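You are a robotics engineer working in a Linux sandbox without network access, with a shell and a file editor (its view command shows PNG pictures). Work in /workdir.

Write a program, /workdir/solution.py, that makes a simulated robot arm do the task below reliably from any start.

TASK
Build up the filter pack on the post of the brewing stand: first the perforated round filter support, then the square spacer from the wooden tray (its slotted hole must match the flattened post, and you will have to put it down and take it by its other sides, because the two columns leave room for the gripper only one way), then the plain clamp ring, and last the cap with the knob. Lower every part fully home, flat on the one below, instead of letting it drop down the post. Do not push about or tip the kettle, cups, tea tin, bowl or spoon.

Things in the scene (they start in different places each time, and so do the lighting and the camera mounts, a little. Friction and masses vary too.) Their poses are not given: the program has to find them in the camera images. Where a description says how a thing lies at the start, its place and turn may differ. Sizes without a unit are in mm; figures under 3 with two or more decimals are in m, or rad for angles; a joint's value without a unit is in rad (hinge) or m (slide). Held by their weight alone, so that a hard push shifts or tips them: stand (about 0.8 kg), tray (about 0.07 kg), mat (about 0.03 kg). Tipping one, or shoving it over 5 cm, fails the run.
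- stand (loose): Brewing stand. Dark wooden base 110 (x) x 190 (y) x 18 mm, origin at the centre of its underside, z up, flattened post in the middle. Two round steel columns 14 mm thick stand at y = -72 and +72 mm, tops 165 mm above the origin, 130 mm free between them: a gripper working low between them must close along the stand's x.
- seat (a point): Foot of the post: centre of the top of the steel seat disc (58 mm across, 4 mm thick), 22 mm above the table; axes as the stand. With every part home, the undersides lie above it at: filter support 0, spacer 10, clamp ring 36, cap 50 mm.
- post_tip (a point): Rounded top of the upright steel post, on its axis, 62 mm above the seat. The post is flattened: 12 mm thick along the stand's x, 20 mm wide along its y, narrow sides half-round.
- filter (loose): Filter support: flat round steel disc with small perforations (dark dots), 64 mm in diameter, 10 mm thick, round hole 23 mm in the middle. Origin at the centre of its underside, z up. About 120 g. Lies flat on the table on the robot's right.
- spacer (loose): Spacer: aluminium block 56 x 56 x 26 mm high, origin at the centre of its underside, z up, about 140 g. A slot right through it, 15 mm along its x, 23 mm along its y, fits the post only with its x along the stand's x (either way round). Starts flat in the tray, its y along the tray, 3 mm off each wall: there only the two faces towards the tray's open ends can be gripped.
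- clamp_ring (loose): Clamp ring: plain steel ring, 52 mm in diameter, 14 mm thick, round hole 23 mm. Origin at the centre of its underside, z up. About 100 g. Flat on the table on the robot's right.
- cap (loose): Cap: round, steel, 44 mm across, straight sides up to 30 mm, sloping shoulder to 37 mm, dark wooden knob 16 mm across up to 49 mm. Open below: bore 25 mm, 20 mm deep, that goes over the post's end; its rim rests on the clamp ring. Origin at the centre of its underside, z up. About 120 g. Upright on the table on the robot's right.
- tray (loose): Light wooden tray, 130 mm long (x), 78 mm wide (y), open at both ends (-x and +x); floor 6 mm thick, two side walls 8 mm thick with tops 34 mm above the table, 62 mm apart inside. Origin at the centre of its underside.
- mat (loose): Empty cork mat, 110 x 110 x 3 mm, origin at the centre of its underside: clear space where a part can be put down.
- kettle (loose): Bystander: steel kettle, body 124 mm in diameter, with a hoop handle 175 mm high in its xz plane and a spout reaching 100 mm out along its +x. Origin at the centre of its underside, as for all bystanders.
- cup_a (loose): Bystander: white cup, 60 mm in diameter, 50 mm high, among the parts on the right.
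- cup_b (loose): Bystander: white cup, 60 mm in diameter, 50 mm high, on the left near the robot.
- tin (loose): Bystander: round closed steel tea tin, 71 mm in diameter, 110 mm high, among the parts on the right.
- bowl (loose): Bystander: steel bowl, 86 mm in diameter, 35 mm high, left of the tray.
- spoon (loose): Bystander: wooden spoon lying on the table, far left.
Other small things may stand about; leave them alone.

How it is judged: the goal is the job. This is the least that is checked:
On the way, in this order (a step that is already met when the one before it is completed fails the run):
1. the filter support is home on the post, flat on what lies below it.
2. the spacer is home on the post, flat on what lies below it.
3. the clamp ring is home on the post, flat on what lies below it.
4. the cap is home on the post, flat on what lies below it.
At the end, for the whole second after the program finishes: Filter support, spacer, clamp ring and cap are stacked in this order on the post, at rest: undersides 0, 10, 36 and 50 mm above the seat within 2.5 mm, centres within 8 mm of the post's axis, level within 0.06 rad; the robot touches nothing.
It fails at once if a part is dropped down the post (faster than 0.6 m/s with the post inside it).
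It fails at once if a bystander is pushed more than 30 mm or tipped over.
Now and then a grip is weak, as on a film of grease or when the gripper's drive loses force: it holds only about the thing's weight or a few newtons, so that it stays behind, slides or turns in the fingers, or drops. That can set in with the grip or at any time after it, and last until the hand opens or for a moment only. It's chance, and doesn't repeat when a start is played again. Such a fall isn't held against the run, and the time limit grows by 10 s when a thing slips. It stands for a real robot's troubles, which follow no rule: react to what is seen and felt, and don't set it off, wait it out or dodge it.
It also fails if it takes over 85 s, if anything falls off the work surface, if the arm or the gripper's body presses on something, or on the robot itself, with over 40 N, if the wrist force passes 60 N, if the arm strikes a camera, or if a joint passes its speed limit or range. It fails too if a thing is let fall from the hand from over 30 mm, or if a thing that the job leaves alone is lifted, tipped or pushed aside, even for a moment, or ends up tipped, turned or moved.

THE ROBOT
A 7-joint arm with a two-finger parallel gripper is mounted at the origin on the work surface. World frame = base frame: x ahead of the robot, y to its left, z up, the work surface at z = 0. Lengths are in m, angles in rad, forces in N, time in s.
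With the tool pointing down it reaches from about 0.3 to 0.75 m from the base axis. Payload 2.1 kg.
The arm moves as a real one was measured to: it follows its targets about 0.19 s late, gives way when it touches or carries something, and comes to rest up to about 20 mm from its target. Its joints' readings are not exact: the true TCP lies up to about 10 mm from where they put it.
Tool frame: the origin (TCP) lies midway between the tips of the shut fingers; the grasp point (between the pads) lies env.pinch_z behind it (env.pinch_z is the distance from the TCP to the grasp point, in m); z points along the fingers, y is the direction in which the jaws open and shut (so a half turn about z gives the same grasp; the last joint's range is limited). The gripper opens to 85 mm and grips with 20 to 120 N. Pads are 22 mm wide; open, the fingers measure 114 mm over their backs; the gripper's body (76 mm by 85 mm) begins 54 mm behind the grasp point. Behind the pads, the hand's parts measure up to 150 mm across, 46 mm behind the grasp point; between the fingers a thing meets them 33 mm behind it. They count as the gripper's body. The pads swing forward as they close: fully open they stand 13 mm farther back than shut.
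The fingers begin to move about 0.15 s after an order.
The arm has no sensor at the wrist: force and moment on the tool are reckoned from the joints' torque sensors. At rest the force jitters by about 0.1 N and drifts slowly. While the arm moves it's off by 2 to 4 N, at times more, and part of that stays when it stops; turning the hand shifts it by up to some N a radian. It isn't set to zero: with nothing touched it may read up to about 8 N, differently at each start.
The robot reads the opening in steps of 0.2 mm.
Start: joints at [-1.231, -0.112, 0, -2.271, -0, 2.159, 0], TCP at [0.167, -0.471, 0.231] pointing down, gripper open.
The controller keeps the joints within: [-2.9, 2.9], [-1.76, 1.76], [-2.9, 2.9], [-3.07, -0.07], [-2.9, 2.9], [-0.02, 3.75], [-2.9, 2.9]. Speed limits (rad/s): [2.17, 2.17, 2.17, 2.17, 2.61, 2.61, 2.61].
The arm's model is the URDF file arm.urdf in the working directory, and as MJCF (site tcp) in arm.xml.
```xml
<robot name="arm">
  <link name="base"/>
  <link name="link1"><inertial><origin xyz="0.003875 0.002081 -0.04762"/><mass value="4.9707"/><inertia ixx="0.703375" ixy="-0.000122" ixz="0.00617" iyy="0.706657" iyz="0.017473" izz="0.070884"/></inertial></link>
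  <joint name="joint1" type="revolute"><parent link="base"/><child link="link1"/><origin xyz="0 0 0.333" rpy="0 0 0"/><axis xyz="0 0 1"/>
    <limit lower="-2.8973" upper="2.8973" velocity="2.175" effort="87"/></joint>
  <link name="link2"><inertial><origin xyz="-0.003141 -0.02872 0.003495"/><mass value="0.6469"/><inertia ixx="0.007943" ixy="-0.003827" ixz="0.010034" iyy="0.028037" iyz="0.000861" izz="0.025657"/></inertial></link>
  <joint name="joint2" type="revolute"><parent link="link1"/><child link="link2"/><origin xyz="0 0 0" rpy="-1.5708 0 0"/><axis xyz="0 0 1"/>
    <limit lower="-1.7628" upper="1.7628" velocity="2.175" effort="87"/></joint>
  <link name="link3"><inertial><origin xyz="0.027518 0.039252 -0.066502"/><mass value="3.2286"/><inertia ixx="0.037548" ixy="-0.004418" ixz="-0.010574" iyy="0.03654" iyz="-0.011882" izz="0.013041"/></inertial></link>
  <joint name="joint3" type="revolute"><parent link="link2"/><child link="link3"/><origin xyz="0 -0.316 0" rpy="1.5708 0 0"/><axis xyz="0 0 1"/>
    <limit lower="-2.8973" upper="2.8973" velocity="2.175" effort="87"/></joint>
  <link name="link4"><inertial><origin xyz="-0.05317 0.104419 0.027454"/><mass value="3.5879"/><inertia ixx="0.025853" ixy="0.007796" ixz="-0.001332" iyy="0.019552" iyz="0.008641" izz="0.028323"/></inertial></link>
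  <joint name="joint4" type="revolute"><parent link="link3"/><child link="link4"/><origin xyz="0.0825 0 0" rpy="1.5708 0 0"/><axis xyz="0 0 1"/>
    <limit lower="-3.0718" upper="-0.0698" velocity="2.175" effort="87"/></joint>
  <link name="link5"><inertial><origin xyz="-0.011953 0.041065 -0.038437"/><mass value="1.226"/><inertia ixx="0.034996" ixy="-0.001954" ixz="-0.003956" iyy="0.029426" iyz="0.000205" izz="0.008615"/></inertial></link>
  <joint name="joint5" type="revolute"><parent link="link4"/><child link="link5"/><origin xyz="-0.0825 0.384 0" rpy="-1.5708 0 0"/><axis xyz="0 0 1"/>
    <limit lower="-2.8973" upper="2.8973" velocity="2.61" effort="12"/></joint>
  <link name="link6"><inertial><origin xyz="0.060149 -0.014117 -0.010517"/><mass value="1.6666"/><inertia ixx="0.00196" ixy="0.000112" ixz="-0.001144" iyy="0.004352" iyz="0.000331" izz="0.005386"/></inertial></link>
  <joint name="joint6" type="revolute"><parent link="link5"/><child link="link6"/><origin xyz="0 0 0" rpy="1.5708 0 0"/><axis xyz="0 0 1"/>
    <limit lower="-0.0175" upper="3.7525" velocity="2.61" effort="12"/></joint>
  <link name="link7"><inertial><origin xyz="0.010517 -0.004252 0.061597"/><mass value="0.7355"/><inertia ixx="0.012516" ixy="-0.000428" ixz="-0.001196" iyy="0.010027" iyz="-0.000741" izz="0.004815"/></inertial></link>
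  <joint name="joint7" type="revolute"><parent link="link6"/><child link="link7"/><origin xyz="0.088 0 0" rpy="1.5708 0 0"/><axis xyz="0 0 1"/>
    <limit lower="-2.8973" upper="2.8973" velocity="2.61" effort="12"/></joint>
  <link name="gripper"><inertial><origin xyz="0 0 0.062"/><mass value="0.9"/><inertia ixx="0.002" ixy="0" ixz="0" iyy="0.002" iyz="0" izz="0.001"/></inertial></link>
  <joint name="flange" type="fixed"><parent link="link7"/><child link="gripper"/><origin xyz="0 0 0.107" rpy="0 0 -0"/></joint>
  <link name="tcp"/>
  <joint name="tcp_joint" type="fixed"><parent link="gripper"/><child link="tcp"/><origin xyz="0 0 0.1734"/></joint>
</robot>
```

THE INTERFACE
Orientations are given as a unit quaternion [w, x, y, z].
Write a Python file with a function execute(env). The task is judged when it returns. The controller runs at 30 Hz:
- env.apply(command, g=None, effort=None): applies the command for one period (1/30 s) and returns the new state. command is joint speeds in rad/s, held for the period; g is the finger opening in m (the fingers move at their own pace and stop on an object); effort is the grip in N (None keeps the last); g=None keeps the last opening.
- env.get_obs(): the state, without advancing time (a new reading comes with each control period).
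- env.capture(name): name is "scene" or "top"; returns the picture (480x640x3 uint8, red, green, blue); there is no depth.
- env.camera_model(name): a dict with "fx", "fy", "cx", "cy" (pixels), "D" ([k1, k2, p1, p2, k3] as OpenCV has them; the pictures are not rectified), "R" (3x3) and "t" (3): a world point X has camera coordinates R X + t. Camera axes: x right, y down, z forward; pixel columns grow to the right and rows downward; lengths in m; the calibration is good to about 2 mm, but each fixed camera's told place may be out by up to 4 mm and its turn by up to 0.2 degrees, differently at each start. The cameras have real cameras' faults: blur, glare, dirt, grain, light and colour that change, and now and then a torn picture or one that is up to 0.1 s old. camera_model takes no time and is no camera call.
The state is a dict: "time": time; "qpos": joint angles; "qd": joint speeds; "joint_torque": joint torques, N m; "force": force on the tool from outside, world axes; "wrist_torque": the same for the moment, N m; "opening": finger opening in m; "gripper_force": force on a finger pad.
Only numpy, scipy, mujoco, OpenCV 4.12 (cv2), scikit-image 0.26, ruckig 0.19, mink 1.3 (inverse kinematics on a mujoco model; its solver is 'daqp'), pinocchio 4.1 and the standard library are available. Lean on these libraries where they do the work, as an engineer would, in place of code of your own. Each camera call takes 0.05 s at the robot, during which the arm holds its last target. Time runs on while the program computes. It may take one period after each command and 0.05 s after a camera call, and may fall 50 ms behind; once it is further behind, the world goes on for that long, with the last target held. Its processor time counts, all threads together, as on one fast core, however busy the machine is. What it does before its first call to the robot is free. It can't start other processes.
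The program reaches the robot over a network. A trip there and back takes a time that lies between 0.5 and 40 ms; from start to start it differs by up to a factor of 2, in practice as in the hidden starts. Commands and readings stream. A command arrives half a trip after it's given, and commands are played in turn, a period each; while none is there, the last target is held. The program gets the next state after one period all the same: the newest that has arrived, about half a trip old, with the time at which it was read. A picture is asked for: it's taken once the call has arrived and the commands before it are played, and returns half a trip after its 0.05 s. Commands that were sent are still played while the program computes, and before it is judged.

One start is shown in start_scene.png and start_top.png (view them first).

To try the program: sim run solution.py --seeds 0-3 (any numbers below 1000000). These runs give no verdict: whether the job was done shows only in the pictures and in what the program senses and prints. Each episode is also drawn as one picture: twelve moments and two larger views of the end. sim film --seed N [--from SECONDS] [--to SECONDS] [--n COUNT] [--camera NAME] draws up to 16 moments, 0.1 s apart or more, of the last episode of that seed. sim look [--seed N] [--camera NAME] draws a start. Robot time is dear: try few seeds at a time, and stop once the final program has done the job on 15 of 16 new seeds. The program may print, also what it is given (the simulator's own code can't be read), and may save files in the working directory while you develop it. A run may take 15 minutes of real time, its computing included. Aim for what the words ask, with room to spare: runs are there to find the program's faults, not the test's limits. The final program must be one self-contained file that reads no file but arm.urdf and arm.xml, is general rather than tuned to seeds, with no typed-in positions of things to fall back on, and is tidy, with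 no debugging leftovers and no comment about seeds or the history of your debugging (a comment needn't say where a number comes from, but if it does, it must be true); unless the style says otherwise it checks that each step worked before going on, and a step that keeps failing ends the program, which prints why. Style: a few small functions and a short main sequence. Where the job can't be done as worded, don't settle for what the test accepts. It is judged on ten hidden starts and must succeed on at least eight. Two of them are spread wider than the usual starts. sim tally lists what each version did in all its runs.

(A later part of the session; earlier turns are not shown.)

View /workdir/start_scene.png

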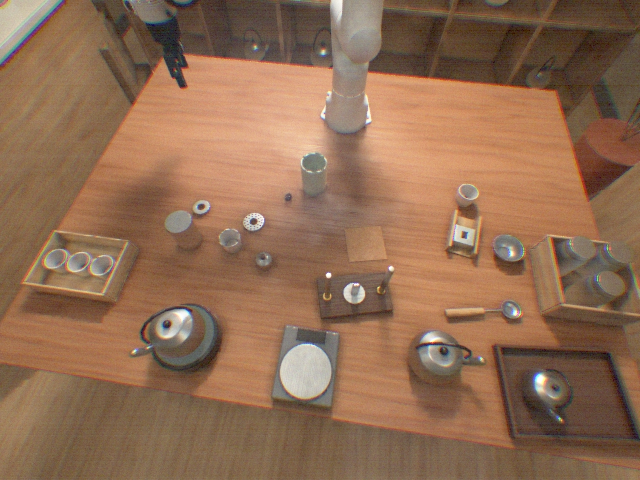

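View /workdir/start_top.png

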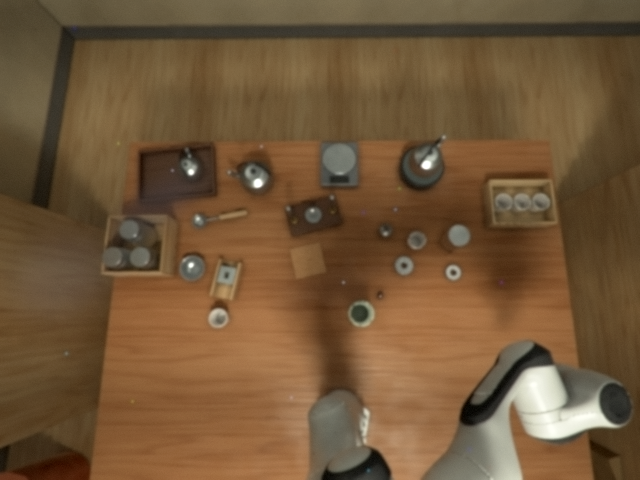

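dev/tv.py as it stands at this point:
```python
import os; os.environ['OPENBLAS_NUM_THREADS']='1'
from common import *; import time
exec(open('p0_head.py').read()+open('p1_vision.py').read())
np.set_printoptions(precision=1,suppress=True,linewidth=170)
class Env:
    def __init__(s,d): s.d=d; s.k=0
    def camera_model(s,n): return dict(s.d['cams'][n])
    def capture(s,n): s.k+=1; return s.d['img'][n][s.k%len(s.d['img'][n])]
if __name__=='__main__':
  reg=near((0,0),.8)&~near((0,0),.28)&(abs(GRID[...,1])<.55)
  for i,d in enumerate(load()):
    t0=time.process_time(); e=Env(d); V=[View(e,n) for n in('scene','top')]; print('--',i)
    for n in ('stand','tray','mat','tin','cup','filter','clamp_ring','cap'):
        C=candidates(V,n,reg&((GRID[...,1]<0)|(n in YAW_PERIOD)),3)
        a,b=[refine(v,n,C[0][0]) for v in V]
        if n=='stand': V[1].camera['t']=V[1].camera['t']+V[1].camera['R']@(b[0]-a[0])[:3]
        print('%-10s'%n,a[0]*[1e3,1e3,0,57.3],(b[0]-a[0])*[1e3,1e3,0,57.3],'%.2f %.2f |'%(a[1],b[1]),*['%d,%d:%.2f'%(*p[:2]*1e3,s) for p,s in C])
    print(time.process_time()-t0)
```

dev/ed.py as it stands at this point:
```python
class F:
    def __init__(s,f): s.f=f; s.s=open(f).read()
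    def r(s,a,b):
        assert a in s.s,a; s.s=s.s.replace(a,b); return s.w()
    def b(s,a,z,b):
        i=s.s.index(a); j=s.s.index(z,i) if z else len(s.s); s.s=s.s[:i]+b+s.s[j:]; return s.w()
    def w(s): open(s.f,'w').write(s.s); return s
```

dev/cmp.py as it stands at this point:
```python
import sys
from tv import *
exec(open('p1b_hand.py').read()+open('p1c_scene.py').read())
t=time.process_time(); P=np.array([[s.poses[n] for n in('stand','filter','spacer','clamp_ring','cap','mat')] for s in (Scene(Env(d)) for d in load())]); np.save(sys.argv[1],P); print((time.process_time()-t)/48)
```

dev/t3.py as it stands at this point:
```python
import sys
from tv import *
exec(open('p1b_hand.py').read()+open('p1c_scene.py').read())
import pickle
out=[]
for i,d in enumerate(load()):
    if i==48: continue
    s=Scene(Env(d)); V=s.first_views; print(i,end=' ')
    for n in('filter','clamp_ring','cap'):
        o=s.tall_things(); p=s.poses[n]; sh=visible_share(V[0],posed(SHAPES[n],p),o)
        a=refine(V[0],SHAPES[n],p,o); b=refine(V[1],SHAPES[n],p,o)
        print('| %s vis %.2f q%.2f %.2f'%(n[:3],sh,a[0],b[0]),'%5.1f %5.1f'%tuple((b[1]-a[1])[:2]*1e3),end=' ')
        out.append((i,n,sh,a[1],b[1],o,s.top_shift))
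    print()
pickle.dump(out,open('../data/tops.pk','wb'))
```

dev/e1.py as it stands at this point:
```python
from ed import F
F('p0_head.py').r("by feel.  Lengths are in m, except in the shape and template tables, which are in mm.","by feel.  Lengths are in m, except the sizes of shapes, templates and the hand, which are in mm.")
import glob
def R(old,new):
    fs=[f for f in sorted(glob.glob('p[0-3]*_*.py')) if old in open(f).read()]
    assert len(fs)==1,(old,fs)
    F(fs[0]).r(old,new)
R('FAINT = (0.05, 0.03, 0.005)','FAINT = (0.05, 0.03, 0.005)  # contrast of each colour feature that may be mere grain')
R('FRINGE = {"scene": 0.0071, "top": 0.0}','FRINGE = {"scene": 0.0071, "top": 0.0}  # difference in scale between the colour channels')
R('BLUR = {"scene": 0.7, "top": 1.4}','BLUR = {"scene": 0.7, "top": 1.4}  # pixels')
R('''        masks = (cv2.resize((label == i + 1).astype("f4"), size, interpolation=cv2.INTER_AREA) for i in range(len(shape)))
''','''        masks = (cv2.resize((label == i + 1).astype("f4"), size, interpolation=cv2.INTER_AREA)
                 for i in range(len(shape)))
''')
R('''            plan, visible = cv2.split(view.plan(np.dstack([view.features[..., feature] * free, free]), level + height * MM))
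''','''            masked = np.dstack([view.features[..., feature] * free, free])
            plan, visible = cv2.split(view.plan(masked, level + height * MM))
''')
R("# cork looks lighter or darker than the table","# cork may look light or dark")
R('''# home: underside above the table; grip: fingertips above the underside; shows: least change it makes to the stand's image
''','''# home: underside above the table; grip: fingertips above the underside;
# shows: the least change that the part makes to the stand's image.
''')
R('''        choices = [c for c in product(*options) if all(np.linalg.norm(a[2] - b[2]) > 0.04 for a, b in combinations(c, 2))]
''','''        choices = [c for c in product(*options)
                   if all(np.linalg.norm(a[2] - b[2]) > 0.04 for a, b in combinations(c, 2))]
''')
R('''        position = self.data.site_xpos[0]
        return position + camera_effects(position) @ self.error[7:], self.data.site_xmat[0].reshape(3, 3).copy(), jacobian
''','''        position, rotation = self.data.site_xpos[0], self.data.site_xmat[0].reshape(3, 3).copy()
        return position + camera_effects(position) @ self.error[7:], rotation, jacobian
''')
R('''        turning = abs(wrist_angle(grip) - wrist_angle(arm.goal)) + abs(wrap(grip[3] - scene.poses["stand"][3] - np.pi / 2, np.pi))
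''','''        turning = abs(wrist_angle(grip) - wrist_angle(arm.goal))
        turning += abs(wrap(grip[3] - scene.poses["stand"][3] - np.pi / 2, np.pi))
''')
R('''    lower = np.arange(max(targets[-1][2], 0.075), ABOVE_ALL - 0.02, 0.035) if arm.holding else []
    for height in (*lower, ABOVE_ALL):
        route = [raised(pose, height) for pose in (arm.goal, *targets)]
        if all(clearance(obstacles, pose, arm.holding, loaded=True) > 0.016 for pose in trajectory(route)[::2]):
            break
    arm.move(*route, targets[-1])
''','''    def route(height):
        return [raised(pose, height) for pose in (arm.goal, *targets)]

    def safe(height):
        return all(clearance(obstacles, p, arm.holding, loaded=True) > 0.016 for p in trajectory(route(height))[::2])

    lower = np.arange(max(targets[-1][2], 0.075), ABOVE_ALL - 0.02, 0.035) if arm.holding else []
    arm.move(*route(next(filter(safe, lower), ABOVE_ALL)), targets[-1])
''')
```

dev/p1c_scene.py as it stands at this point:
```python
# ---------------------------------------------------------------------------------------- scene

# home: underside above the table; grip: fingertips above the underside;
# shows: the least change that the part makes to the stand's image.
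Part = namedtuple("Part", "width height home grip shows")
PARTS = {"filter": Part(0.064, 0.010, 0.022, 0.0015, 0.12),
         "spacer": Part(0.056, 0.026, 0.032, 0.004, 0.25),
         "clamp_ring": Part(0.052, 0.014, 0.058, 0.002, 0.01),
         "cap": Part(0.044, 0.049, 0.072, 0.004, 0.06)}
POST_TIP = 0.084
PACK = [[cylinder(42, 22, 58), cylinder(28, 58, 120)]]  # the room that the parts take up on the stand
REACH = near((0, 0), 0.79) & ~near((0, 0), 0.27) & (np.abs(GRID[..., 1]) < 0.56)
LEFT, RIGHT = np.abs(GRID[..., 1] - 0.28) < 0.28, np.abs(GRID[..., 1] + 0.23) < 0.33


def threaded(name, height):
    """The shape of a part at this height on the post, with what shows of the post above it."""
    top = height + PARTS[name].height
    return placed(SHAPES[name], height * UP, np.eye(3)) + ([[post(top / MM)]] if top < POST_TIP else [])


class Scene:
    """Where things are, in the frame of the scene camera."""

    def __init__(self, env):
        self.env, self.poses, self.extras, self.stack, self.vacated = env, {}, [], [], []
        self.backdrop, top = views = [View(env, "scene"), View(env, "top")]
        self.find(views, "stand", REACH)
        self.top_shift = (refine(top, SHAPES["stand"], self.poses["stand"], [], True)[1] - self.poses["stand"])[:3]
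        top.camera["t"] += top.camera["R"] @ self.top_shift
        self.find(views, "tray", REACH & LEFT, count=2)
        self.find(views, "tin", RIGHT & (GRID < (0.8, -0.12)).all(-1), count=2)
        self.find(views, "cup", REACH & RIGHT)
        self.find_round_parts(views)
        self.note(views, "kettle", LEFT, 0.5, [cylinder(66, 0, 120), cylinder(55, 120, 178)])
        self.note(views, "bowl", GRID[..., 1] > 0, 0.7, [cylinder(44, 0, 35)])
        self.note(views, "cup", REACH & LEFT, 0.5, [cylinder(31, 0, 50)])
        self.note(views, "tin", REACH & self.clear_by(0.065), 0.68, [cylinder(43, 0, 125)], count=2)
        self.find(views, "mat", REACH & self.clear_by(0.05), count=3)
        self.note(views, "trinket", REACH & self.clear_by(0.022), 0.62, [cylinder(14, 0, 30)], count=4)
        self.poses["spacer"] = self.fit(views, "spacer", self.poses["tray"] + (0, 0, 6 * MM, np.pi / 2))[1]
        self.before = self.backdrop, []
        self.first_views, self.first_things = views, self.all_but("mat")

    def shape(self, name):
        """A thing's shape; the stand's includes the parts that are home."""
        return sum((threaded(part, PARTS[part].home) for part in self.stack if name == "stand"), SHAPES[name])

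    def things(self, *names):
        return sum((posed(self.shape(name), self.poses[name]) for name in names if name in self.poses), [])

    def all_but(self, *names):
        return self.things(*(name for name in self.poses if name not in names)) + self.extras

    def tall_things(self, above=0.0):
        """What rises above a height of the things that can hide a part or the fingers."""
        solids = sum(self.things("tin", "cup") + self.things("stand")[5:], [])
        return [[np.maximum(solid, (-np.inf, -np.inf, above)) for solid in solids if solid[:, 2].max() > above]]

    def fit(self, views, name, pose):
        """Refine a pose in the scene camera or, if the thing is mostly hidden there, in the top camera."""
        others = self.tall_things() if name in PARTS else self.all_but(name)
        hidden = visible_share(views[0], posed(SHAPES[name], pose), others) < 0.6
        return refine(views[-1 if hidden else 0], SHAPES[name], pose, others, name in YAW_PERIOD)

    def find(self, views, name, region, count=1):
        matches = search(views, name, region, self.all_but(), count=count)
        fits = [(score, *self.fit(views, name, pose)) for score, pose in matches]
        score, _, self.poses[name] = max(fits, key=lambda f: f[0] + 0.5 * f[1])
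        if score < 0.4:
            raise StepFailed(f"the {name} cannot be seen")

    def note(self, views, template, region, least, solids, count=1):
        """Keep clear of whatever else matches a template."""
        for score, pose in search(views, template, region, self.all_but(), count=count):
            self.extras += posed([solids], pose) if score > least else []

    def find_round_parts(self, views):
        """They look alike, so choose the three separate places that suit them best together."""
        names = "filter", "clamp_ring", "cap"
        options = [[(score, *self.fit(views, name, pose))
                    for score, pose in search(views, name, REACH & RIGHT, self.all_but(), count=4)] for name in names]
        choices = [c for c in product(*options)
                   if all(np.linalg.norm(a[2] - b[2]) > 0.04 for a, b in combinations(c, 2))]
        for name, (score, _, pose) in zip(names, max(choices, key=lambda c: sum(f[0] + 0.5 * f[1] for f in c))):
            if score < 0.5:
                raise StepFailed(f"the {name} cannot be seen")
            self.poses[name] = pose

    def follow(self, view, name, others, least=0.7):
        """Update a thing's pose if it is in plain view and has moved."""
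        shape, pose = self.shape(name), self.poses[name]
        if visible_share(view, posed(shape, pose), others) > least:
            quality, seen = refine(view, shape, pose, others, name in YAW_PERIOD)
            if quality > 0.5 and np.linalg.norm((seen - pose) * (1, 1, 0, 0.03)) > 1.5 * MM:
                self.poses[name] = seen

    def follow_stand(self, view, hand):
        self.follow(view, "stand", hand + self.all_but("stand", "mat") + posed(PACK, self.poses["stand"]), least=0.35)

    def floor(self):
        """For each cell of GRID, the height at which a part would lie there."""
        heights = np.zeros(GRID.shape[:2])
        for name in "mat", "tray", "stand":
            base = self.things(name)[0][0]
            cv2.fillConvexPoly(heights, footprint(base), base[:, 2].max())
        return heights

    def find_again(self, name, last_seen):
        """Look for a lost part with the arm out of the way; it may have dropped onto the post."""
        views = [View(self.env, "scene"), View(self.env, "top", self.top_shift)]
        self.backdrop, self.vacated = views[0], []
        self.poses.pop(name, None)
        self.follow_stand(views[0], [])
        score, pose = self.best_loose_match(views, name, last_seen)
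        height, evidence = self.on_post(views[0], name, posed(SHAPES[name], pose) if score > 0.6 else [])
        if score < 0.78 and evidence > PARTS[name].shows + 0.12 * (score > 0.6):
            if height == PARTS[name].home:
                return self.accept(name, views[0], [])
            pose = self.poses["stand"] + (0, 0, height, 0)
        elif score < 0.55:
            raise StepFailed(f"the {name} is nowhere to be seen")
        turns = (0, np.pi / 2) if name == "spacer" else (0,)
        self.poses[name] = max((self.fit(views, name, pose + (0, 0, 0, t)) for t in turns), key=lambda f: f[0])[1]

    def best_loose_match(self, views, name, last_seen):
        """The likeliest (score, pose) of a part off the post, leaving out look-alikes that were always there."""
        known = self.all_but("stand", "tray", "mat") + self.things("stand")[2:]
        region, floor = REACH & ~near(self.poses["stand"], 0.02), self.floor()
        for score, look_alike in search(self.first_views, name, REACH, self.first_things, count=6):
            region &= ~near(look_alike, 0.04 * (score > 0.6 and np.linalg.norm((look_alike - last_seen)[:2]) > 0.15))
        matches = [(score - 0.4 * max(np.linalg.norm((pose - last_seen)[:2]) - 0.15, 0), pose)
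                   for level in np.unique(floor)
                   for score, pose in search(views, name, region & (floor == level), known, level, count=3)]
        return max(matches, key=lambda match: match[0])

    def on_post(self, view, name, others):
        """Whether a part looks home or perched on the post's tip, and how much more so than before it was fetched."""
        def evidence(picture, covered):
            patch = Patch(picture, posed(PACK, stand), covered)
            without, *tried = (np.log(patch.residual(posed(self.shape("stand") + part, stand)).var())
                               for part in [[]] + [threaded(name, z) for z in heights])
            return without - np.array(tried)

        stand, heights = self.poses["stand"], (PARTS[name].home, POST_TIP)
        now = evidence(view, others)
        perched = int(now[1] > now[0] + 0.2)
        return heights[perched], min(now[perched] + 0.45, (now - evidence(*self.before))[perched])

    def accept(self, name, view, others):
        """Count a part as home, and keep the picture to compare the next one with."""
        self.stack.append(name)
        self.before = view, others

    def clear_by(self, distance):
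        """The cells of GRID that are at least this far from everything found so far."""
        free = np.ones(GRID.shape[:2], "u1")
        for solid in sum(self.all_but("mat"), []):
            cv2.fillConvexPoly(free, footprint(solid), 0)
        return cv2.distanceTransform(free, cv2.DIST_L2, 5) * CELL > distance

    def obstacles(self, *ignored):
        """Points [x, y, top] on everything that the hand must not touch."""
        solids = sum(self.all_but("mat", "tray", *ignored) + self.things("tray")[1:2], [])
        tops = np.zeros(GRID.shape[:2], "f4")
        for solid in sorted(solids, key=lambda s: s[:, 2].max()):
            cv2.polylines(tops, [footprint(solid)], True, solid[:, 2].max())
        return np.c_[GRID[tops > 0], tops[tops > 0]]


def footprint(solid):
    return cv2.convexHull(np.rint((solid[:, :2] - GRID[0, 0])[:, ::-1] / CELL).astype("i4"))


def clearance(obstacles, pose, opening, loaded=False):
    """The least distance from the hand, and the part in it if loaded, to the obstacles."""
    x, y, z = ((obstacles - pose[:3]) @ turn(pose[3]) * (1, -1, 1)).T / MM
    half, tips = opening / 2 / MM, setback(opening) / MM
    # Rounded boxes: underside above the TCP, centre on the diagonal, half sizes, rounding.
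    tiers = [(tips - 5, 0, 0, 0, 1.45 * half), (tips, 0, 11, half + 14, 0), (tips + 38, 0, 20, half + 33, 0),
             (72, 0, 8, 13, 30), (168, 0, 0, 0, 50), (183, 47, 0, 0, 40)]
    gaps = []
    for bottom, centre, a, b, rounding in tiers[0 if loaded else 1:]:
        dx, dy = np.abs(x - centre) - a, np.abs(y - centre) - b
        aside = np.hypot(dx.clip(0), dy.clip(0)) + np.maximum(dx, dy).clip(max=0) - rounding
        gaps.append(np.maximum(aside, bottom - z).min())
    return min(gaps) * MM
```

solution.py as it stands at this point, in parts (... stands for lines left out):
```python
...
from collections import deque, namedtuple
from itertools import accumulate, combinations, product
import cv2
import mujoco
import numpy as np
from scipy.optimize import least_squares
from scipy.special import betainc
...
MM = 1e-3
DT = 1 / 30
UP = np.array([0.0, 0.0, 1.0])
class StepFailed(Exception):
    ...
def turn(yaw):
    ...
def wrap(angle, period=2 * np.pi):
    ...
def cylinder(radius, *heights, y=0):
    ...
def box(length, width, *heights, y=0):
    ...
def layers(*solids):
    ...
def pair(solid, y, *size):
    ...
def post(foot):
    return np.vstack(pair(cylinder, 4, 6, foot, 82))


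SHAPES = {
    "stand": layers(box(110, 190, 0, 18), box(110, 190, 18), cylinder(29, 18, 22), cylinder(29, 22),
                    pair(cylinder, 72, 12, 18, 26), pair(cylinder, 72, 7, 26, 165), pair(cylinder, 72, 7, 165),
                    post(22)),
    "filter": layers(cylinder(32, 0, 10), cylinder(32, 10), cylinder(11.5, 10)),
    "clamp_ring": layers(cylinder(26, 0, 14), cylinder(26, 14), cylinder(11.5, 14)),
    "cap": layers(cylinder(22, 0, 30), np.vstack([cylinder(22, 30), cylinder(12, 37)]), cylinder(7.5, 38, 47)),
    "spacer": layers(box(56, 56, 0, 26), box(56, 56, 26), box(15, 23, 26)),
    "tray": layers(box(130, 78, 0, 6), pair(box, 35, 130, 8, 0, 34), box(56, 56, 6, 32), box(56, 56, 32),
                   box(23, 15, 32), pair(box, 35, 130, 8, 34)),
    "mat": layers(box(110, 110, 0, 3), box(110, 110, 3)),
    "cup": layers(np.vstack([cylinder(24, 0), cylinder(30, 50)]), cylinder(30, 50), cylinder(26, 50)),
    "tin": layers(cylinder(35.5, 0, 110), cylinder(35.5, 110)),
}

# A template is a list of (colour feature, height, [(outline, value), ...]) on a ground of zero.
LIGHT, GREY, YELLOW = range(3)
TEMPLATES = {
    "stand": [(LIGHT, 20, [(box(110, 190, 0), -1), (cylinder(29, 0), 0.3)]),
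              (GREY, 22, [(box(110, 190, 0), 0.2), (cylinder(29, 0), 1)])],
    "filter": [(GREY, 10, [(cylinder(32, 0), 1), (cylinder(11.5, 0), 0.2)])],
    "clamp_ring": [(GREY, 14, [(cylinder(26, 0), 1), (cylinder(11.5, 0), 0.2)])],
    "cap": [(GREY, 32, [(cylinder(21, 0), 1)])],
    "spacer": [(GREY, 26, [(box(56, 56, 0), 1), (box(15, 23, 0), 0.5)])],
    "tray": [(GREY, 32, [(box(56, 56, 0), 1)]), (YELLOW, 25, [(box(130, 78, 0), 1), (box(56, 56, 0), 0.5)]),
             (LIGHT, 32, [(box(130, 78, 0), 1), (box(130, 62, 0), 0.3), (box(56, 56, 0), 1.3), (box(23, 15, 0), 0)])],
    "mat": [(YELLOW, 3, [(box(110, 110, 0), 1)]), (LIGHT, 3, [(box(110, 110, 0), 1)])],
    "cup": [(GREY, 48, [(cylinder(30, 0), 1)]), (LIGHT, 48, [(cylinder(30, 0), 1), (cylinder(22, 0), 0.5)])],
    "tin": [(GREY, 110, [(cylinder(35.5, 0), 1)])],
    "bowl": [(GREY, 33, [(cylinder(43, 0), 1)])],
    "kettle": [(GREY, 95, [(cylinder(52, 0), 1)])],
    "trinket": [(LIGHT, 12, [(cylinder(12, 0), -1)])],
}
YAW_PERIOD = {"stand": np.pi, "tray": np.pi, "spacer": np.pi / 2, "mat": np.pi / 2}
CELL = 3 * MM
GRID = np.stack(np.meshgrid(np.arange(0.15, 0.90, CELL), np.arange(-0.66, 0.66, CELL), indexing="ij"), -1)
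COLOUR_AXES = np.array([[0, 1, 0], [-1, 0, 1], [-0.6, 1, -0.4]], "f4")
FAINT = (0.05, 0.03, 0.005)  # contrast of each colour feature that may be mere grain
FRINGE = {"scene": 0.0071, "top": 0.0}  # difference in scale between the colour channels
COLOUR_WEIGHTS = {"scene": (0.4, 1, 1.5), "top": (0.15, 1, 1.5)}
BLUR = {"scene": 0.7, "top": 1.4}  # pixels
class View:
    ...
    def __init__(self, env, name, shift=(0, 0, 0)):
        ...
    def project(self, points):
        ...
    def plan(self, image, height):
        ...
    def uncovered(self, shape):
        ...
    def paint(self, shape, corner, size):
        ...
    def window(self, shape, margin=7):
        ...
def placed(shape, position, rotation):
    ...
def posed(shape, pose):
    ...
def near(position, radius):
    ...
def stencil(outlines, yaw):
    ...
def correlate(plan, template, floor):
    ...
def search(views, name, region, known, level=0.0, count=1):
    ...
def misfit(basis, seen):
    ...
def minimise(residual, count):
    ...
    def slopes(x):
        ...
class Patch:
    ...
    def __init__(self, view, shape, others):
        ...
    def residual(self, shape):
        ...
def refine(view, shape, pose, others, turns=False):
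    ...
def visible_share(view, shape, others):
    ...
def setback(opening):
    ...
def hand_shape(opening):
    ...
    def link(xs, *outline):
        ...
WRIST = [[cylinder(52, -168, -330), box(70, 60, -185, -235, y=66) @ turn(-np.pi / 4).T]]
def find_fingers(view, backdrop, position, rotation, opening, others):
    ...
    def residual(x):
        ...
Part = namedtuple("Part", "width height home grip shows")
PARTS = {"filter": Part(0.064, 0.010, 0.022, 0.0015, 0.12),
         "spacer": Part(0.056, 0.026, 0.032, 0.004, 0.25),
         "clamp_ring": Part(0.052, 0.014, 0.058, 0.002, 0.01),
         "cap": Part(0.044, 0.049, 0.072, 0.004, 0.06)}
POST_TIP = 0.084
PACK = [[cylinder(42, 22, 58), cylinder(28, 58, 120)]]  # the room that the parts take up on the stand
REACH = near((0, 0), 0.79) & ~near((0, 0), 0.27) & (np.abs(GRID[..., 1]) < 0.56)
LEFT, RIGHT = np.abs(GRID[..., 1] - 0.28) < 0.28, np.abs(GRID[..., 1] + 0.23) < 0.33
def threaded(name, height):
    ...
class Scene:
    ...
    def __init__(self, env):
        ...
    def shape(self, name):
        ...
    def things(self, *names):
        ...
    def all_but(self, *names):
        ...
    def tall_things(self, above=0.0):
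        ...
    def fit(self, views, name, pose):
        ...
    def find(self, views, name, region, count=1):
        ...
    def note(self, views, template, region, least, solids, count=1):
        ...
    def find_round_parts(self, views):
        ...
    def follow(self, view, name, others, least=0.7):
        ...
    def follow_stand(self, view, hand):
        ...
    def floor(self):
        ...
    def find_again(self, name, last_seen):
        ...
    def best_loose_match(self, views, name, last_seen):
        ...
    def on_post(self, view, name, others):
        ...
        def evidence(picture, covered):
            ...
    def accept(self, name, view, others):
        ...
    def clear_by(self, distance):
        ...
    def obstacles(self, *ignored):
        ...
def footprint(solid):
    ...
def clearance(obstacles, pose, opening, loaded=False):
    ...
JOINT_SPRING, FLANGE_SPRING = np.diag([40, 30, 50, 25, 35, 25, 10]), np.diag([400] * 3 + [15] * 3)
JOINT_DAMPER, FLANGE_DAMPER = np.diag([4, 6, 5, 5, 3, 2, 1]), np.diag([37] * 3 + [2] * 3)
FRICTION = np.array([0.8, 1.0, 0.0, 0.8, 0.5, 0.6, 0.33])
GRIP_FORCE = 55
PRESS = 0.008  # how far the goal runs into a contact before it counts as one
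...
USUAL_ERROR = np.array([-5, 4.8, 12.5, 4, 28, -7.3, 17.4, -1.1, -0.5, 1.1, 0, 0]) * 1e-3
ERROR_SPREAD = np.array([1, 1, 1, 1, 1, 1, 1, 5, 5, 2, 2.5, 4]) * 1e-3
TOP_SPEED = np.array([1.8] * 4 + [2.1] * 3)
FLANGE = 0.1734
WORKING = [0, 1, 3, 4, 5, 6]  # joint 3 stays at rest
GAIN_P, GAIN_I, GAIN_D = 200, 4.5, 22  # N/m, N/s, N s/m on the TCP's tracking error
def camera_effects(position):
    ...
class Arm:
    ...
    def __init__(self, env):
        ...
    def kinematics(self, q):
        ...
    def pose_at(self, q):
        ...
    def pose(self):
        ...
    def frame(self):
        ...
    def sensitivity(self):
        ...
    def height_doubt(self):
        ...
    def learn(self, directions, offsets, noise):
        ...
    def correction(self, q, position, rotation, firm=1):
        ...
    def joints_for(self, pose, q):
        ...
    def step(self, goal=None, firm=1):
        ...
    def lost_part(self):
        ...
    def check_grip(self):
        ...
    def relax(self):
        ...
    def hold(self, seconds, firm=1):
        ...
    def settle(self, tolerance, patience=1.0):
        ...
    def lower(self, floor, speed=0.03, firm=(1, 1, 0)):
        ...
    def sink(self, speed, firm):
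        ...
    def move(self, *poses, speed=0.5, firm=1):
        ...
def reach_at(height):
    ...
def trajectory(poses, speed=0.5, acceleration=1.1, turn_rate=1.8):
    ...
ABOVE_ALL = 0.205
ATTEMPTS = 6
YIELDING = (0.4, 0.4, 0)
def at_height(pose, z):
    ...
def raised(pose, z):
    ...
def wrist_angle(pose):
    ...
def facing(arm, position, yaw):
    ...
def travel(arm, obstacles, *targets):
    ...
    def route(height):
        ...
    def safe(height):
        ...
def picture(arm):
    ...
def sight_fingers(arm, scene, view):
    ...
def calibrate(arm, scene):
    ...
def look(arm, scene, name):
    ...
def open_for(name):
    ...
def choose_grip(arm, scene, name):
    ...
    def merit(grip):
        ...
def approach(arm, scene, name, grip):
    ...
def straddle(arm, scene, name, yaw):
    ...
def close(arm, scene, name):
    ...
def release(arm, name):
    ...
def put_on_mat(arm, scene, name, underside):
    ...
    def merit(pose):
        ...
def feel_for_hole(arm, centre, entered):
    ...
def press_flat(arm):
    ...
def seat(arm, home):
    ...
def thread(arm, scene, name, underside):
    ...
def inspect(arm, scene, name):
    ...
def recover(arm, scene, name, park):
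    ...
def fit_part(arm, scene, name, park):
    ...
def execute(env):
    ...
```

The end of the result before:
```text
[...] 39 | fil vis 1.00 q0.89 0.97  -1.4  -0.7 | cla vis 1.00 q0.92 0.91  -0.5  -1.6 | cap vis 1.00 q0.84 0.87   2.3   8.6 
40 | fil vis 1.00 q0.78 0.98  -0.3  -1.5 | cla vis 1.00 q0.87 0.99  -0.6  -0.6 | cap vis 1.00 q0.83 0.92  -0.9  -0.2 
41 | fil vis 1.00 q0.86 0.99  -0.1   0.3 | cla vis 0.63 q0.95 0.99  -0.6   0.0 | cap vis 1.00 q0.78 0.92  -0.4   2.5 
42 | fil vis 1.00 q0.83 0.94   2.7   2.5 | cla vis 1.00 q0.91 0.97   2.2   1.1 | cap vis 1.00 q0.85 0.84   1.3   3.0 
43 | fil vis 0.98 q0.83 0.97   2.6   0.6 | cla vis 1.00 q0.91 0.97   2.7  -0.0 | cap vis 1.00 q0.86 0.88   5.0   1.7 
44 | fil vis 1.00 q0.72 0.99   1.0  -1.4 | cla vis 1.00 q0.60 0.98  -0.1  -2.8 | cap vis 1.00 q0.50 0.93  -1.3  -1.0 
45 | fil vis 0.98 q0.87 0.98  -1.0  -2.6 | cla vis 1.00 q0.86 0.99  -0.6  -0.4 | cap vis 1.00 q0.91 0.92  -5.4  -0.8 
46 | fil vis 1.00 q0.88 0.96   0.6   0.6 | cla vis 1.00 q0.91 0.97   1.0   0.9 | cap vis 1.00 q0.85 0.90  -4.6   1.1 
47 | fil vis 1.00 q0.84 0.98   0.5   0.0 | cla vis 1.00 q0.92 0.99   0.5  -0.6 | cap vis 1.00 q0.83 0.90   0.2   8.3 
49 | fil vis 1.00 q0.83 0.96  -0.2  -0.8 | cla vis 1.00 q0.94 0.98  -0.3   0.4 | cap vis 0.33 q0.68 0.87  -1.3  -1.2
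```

```bash
cd /workdir/dev; cat > t4.py <<'EOF'
import sys
from tv import *
exec(open('p1b_hand.py').read()+open('p1c_scene.py').read())
import pickle
out=[o for o in pickle.load(open('../data/tops.pk','rb')) if o[1]=='cap']; D=load()
body=np.vstack([cylinder(22,0,30),cylinder(12,37)]); knob=cylinder(7.5,38,47)
R={}; T=[]
def custom(v,shape,p,o,feat,grad):
    pa=Patch(v,posed(shape,p),o); crop=v.window(posed(shape,p))[2]; seen=feat(v,crop)[pa.used]
    def res(x):
        c=v.paint(posed(shape,p+np.r_[x*MM,0,0]),pa.corner,pa.size)[pa.used]
        return misfit(np.c_[c,pa.ground,c[:,:1]*pa.ground[:,:2*grad]],seen)
    return p+np.r_[minimise(res,2)*MM,0,0]
for i,n,sh,a,b,o,ts in out:
    v=View(Env(D[i]),'top',ts)
    p=search([v],'cap',near(a,0.03),o)[0][1]
    r={'templ':p,'old':refine(v,SHAPES['cap'],p,o)[1],'body':refine(v,layers(body),p,o)[1],'bodyknob':refine(v,layers(body,knob),p,o)[1]}
    for fn,f in dict(log=lambda v,c:v.features[c][...,1:2]).items():
        for sn,s in dict(b=layers(body),bk=layers(body,knob),full=SHAPES['cap']).items():
            for g in(0,1): r[fn+sn+str(g)]=custom(v,s,p,o,f,g)
    for k in r: R.setdefault(k,[]).append((r[k]-a)[:2]*1e3)
    c=v.project(a[:3]+.02*UP).astype(int); sl=np.s_[c[1]-16:c[1]+16,c[0]-16:c[0]+16]
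    ims=[cv2.resize(v.rgb[sl],None,fx=5,fy=5,interpolation=cv2.INTER_CUBIC),cv2.resize(np.dstack([np.clip(60+v.features[sl][...,1]*200,0,255).astype('u1')]*3),None,fx=5,fy=5)]
    for im in ims:
        for so in sum(posed(SHAPES['cap'],a),[]): cv2.polylines(im,[cv2.convexHull(((v.project(so)-c+16.5)*5).astype('i4'))],True,(0,0,255),1)
    T.append(np.vstack(ims))
for k,e in R.items():
    e=np.array(e); print('%-10s'%k,'mean',e[:-1].mean(0),'sd',e[:-1].std(0),'max',np.linalg.norm(e[:-1],axis=1).max().round(1),'212:',e[-1])
T=T[-36:]
save('a.png',np.vstack([np.hstack(T[i:i+12]) for i in range(0,36,12)]))
EOF
python t4.py
```

View /workdir/dev/a.png

```text
templ      mean [-1.9  2.6] sd [2.9 3. ] max 11.9 212: [-0.7 -6.5]
old        mean [-2.3  3.9] sd [3.9 3.5] max 14.7 212: [-1.3 -1.2]
body       mean [ 1.  -1.2] sd [2.5 2.9] max 8.8 212: [  1.5 -12.9]
bodyknob   mean [-0.9  1.6] sd [4.6 5.3] max 15.7 212: [-1.6  0.2]
logb0      mean [ 1.  -1.4] sd [2.  2.5] max 7.7 212: [  1.5 -13.6]
logb1      mean [-0.1 -0.5] sd [4.9 6.4] max 15.8 212: [-3.  -0.3]
logbk0     mean [ 0.7 -1.1] sd [2.3 3.3] max 10.8 212: [-1.5 -5.5]
logbk1     mean [-1.3  0.6] sd [4.7 6.2] max 15.0 212: [-2.8 -0.5]
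logfull0   mean [-1.5  2.4] sd [2.6 2.4] max 9.8 212: [-1.  -6.5]
logfull1   mean [-1.5  2. ] sd [2.8 2.9] max 11.0 212: [-1.5 -5.7]
```

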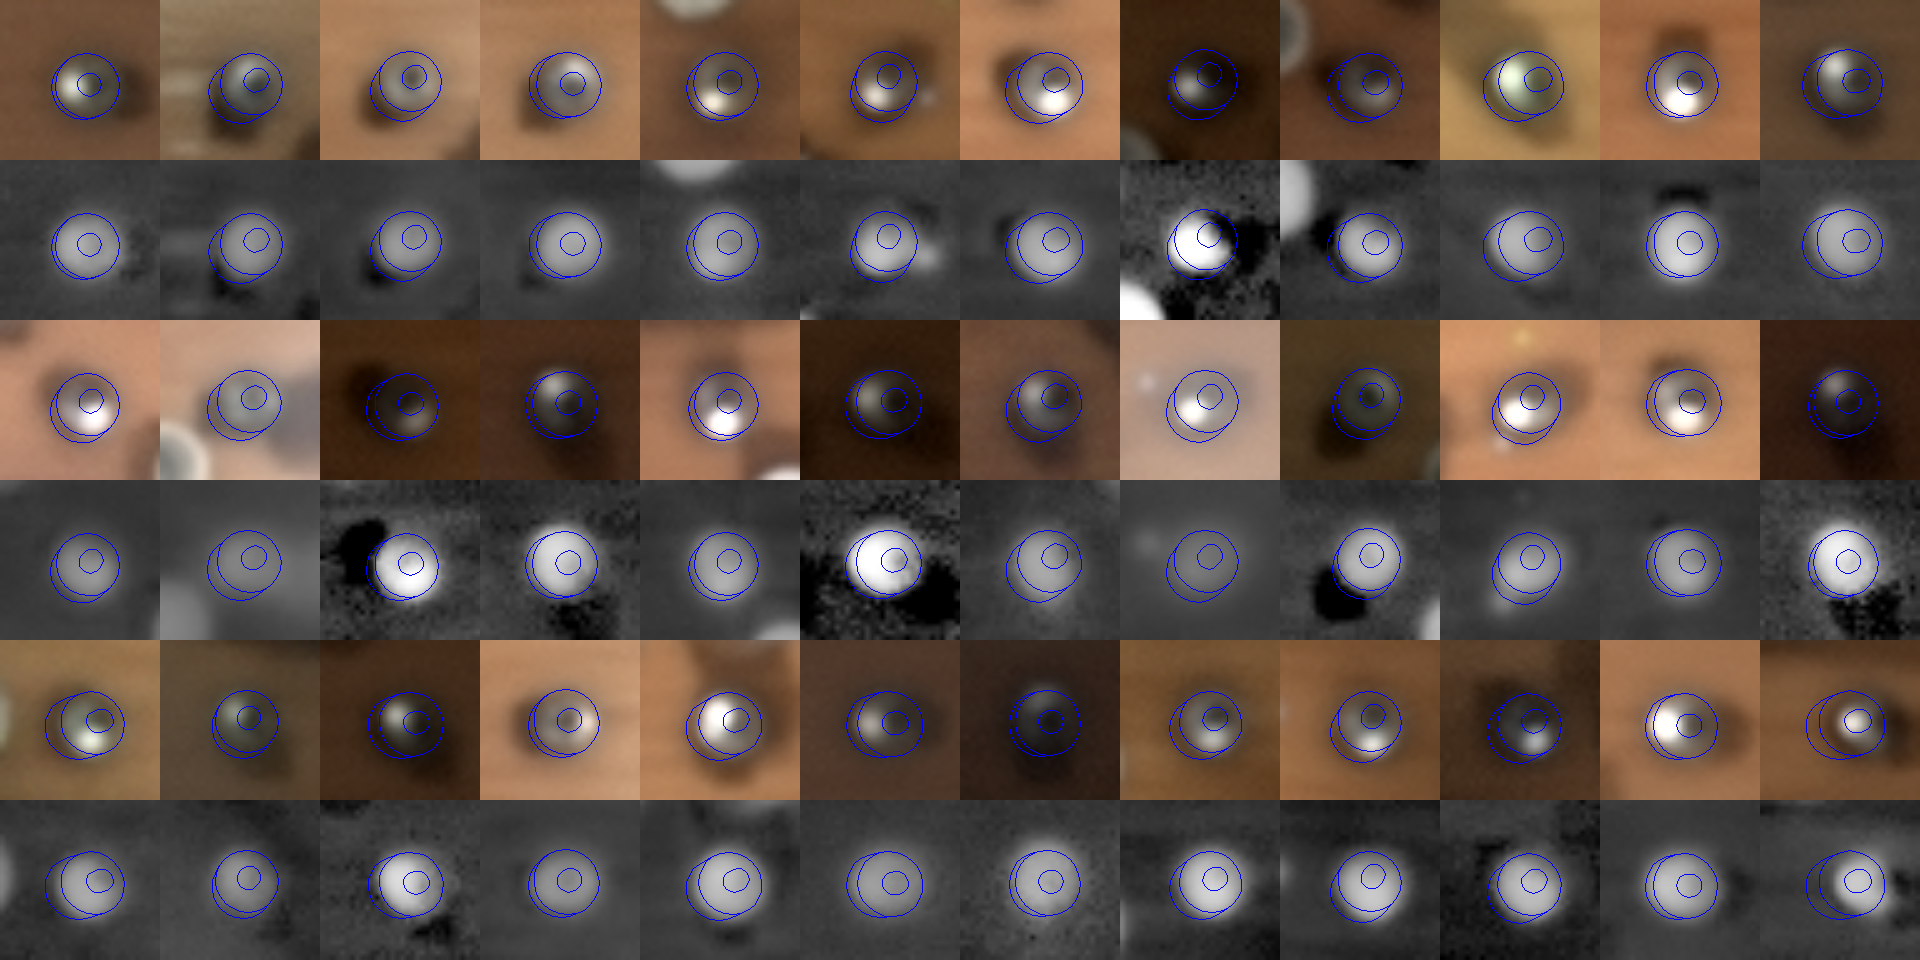

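```bash
cd /workdir/dev; cat > snap.py <<'EOF'
import sys,pickle
from tv import *
exec(open('p1b_hand.py').read()+open('p1c_scene.py').read())
P=[];t0=time.process_time()
for d in load(): P.append(Scene(Env(d)).poses)
print('time',(time.process_time()-t0)/len(P))
if sys.argv[1]=='save': pickle.dump(P,open('../data/snap.pk','wb'))
else:
    for i,(a,b) in enumerate(zip(pickle.load(open('../data/snap.pk','rb')),P)):
        for n in a:
            d=b[n]-a[n]; d[3]=wrap(d[3],YAW_PERIOD.get(n,1))
            if np.abs(d*[1e3,1e3,1e3,57]).max()>.7: print(i,n,d*[1e3,1e3,1e3,57])
EOF
python snap.py save
cat > e2.py <<'EOF'
from ed import F
import glob
def R(old,new):
    fs=[f for f in sorted(glob.glob('p[0-3]*_*.py')) if old in open(f).read()]
    assert len(fs)==1,(old,fs)
    F(fs[0]).r(old,new)
if __name__=='__main__':
  R('''(cylinder(29, 0), 0.3)]),
''','''(cylinder(29, 0), 0.3)]), (LIGHT, 18, [(box(110, 190, 0), -1)]),
''')
  R('''    "tin": layers(cylinder(35.5, 0, 110), cylinder(35.5, 110)),
}
''','''    "tin": layers(cylinder(35.5, 0, 110), cylinder(35.5, 110)),
}
# The top camera blurs the cap's knob into its highlight, so there only the outline counts.
SHAPES_FROM_TOP = {**SHAPES, "cap": layers(np.vstack([cylinder(22, 6, 30), cylinder(12, 37)]))}
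''')
  R('''        hidden = visible_share(views[0], posed(SHAPES[name], pose), others) < 0.6
        return refine(views[-1 if hidden else 0], SHAPES[name], pose, others, name in YAW_PERIOD)
''','''        hidden = visible_share(views[0], posed(SHAPES[name], pose), others) < 0.6
        view, shapes = (views[1], SHAPES_FROM_TOP) if hidden else (views[0], SHAPES)
        return refine(view, shapes[name], pose, others, name in YAW_PERIOD)

    def find_stand(self, views):
        """Any round thing resembles the seat, so choose the match that shows base and columns around it."""
        def surround(view, pose):
            shape = posed(SHAPES["stand"], pose)
            patch = Patch(view, shape, posed(PACK, pose))
            return 1 - patch.residual(shape).var() / misfit(patch.ground, patch.seen).var()

        poses = [self.fit(views, "stand", pose)[1] for _, pose in search(views, "stand", REACH, [], count=4)]
        scores = [np.mean([surround(view, pose) for view in views]) for pose in poses]
        if max(scores) < 0.3:
            raise StepFailed("the stand cannot be seen")
        self.poses["stand"] = self.fit(views, "stand", poses[np.argmax(scores)])[1]
''')
  R('self.find(views, "stand", REACH)','self.find_stand(views)')
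EOF
python e2.py; python snap.py cmp
cat > t5.py <<'EOF'
import sys,pickle
from tv import *
exec(open('p1b_hand.py').read()+open('p1c_scene.py').read())
out=pickle.load(open('../data/tops.pk','rb')); D=load(); R={}
for i,n,sh,a,b,o,ts in out:
    if sh<.6: continue
    v=View(Env(D[i]),'top',ts); p=search([v],n,near(a,0.03),o)[0][1]
    for w in [(0.15,1,1.5),(0,1,1.5),(0,1,0)]:
        COLOUR_WEIGHTS['top']=w; R.setdefault((n,w),[]).append((refine(v,SHAPES_FROM_TOP[n],p,o)[1]-a)[:2]*1e3)
for k,e in R.items():
    e=np.array(e); print(k,'mean',e.mean(0),'sd',e.std(0),'max',np.linalg.norm(e,axis=1).max().round(1))
EOF
python t5.py
```

```text
time 1.75968504948
time 2.1555894489400003
48 stand [ 383.9 -325.5    0.    70.4]
48 cap [5.3 3.1 0.  0. ]
49 cap [  2.6 -10.9   0.    0. ]
('filter', (0.15, 1, 1.5)) mean [ 0.2 -0. ] sd [1.1 1.5] max 5.5
('filter', (0, 1, 1.5)) mean [ 0.2 -0.1] sd [1.1 1.5] max 5.4
('filter', (0, 1, 0)) mean [ 0.2 -0.1] sd [1.1 1.5] max 5.4
('clamp_ring', (0.15, 1, 1.5)) mean [ 0.1 -0.2] sd [1.1 1.2] max 3.8
('clamp_ring', (0, 1, 1.5)) mean [ 0.1 -0.2] sd [1.2 1.3] max 3.9
('clamp_ring', (0, 1, 0)) mean [ 0.1 -0.2] sd [1.2 1.3] max 3.7
('cap', (0.15, 1, 1.5)) mean [ 0.5 -0.5] sd [2.4 2.6] max 7.5
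('cap', (0, 1, 1.5)) mean [ 0.5 -0.5] sd [2.4 2.5] max 7.4
('cap', (0, 1, 0)) mean [ 0.5 -0.4] sd [2.4 2.6] max 7.8
```

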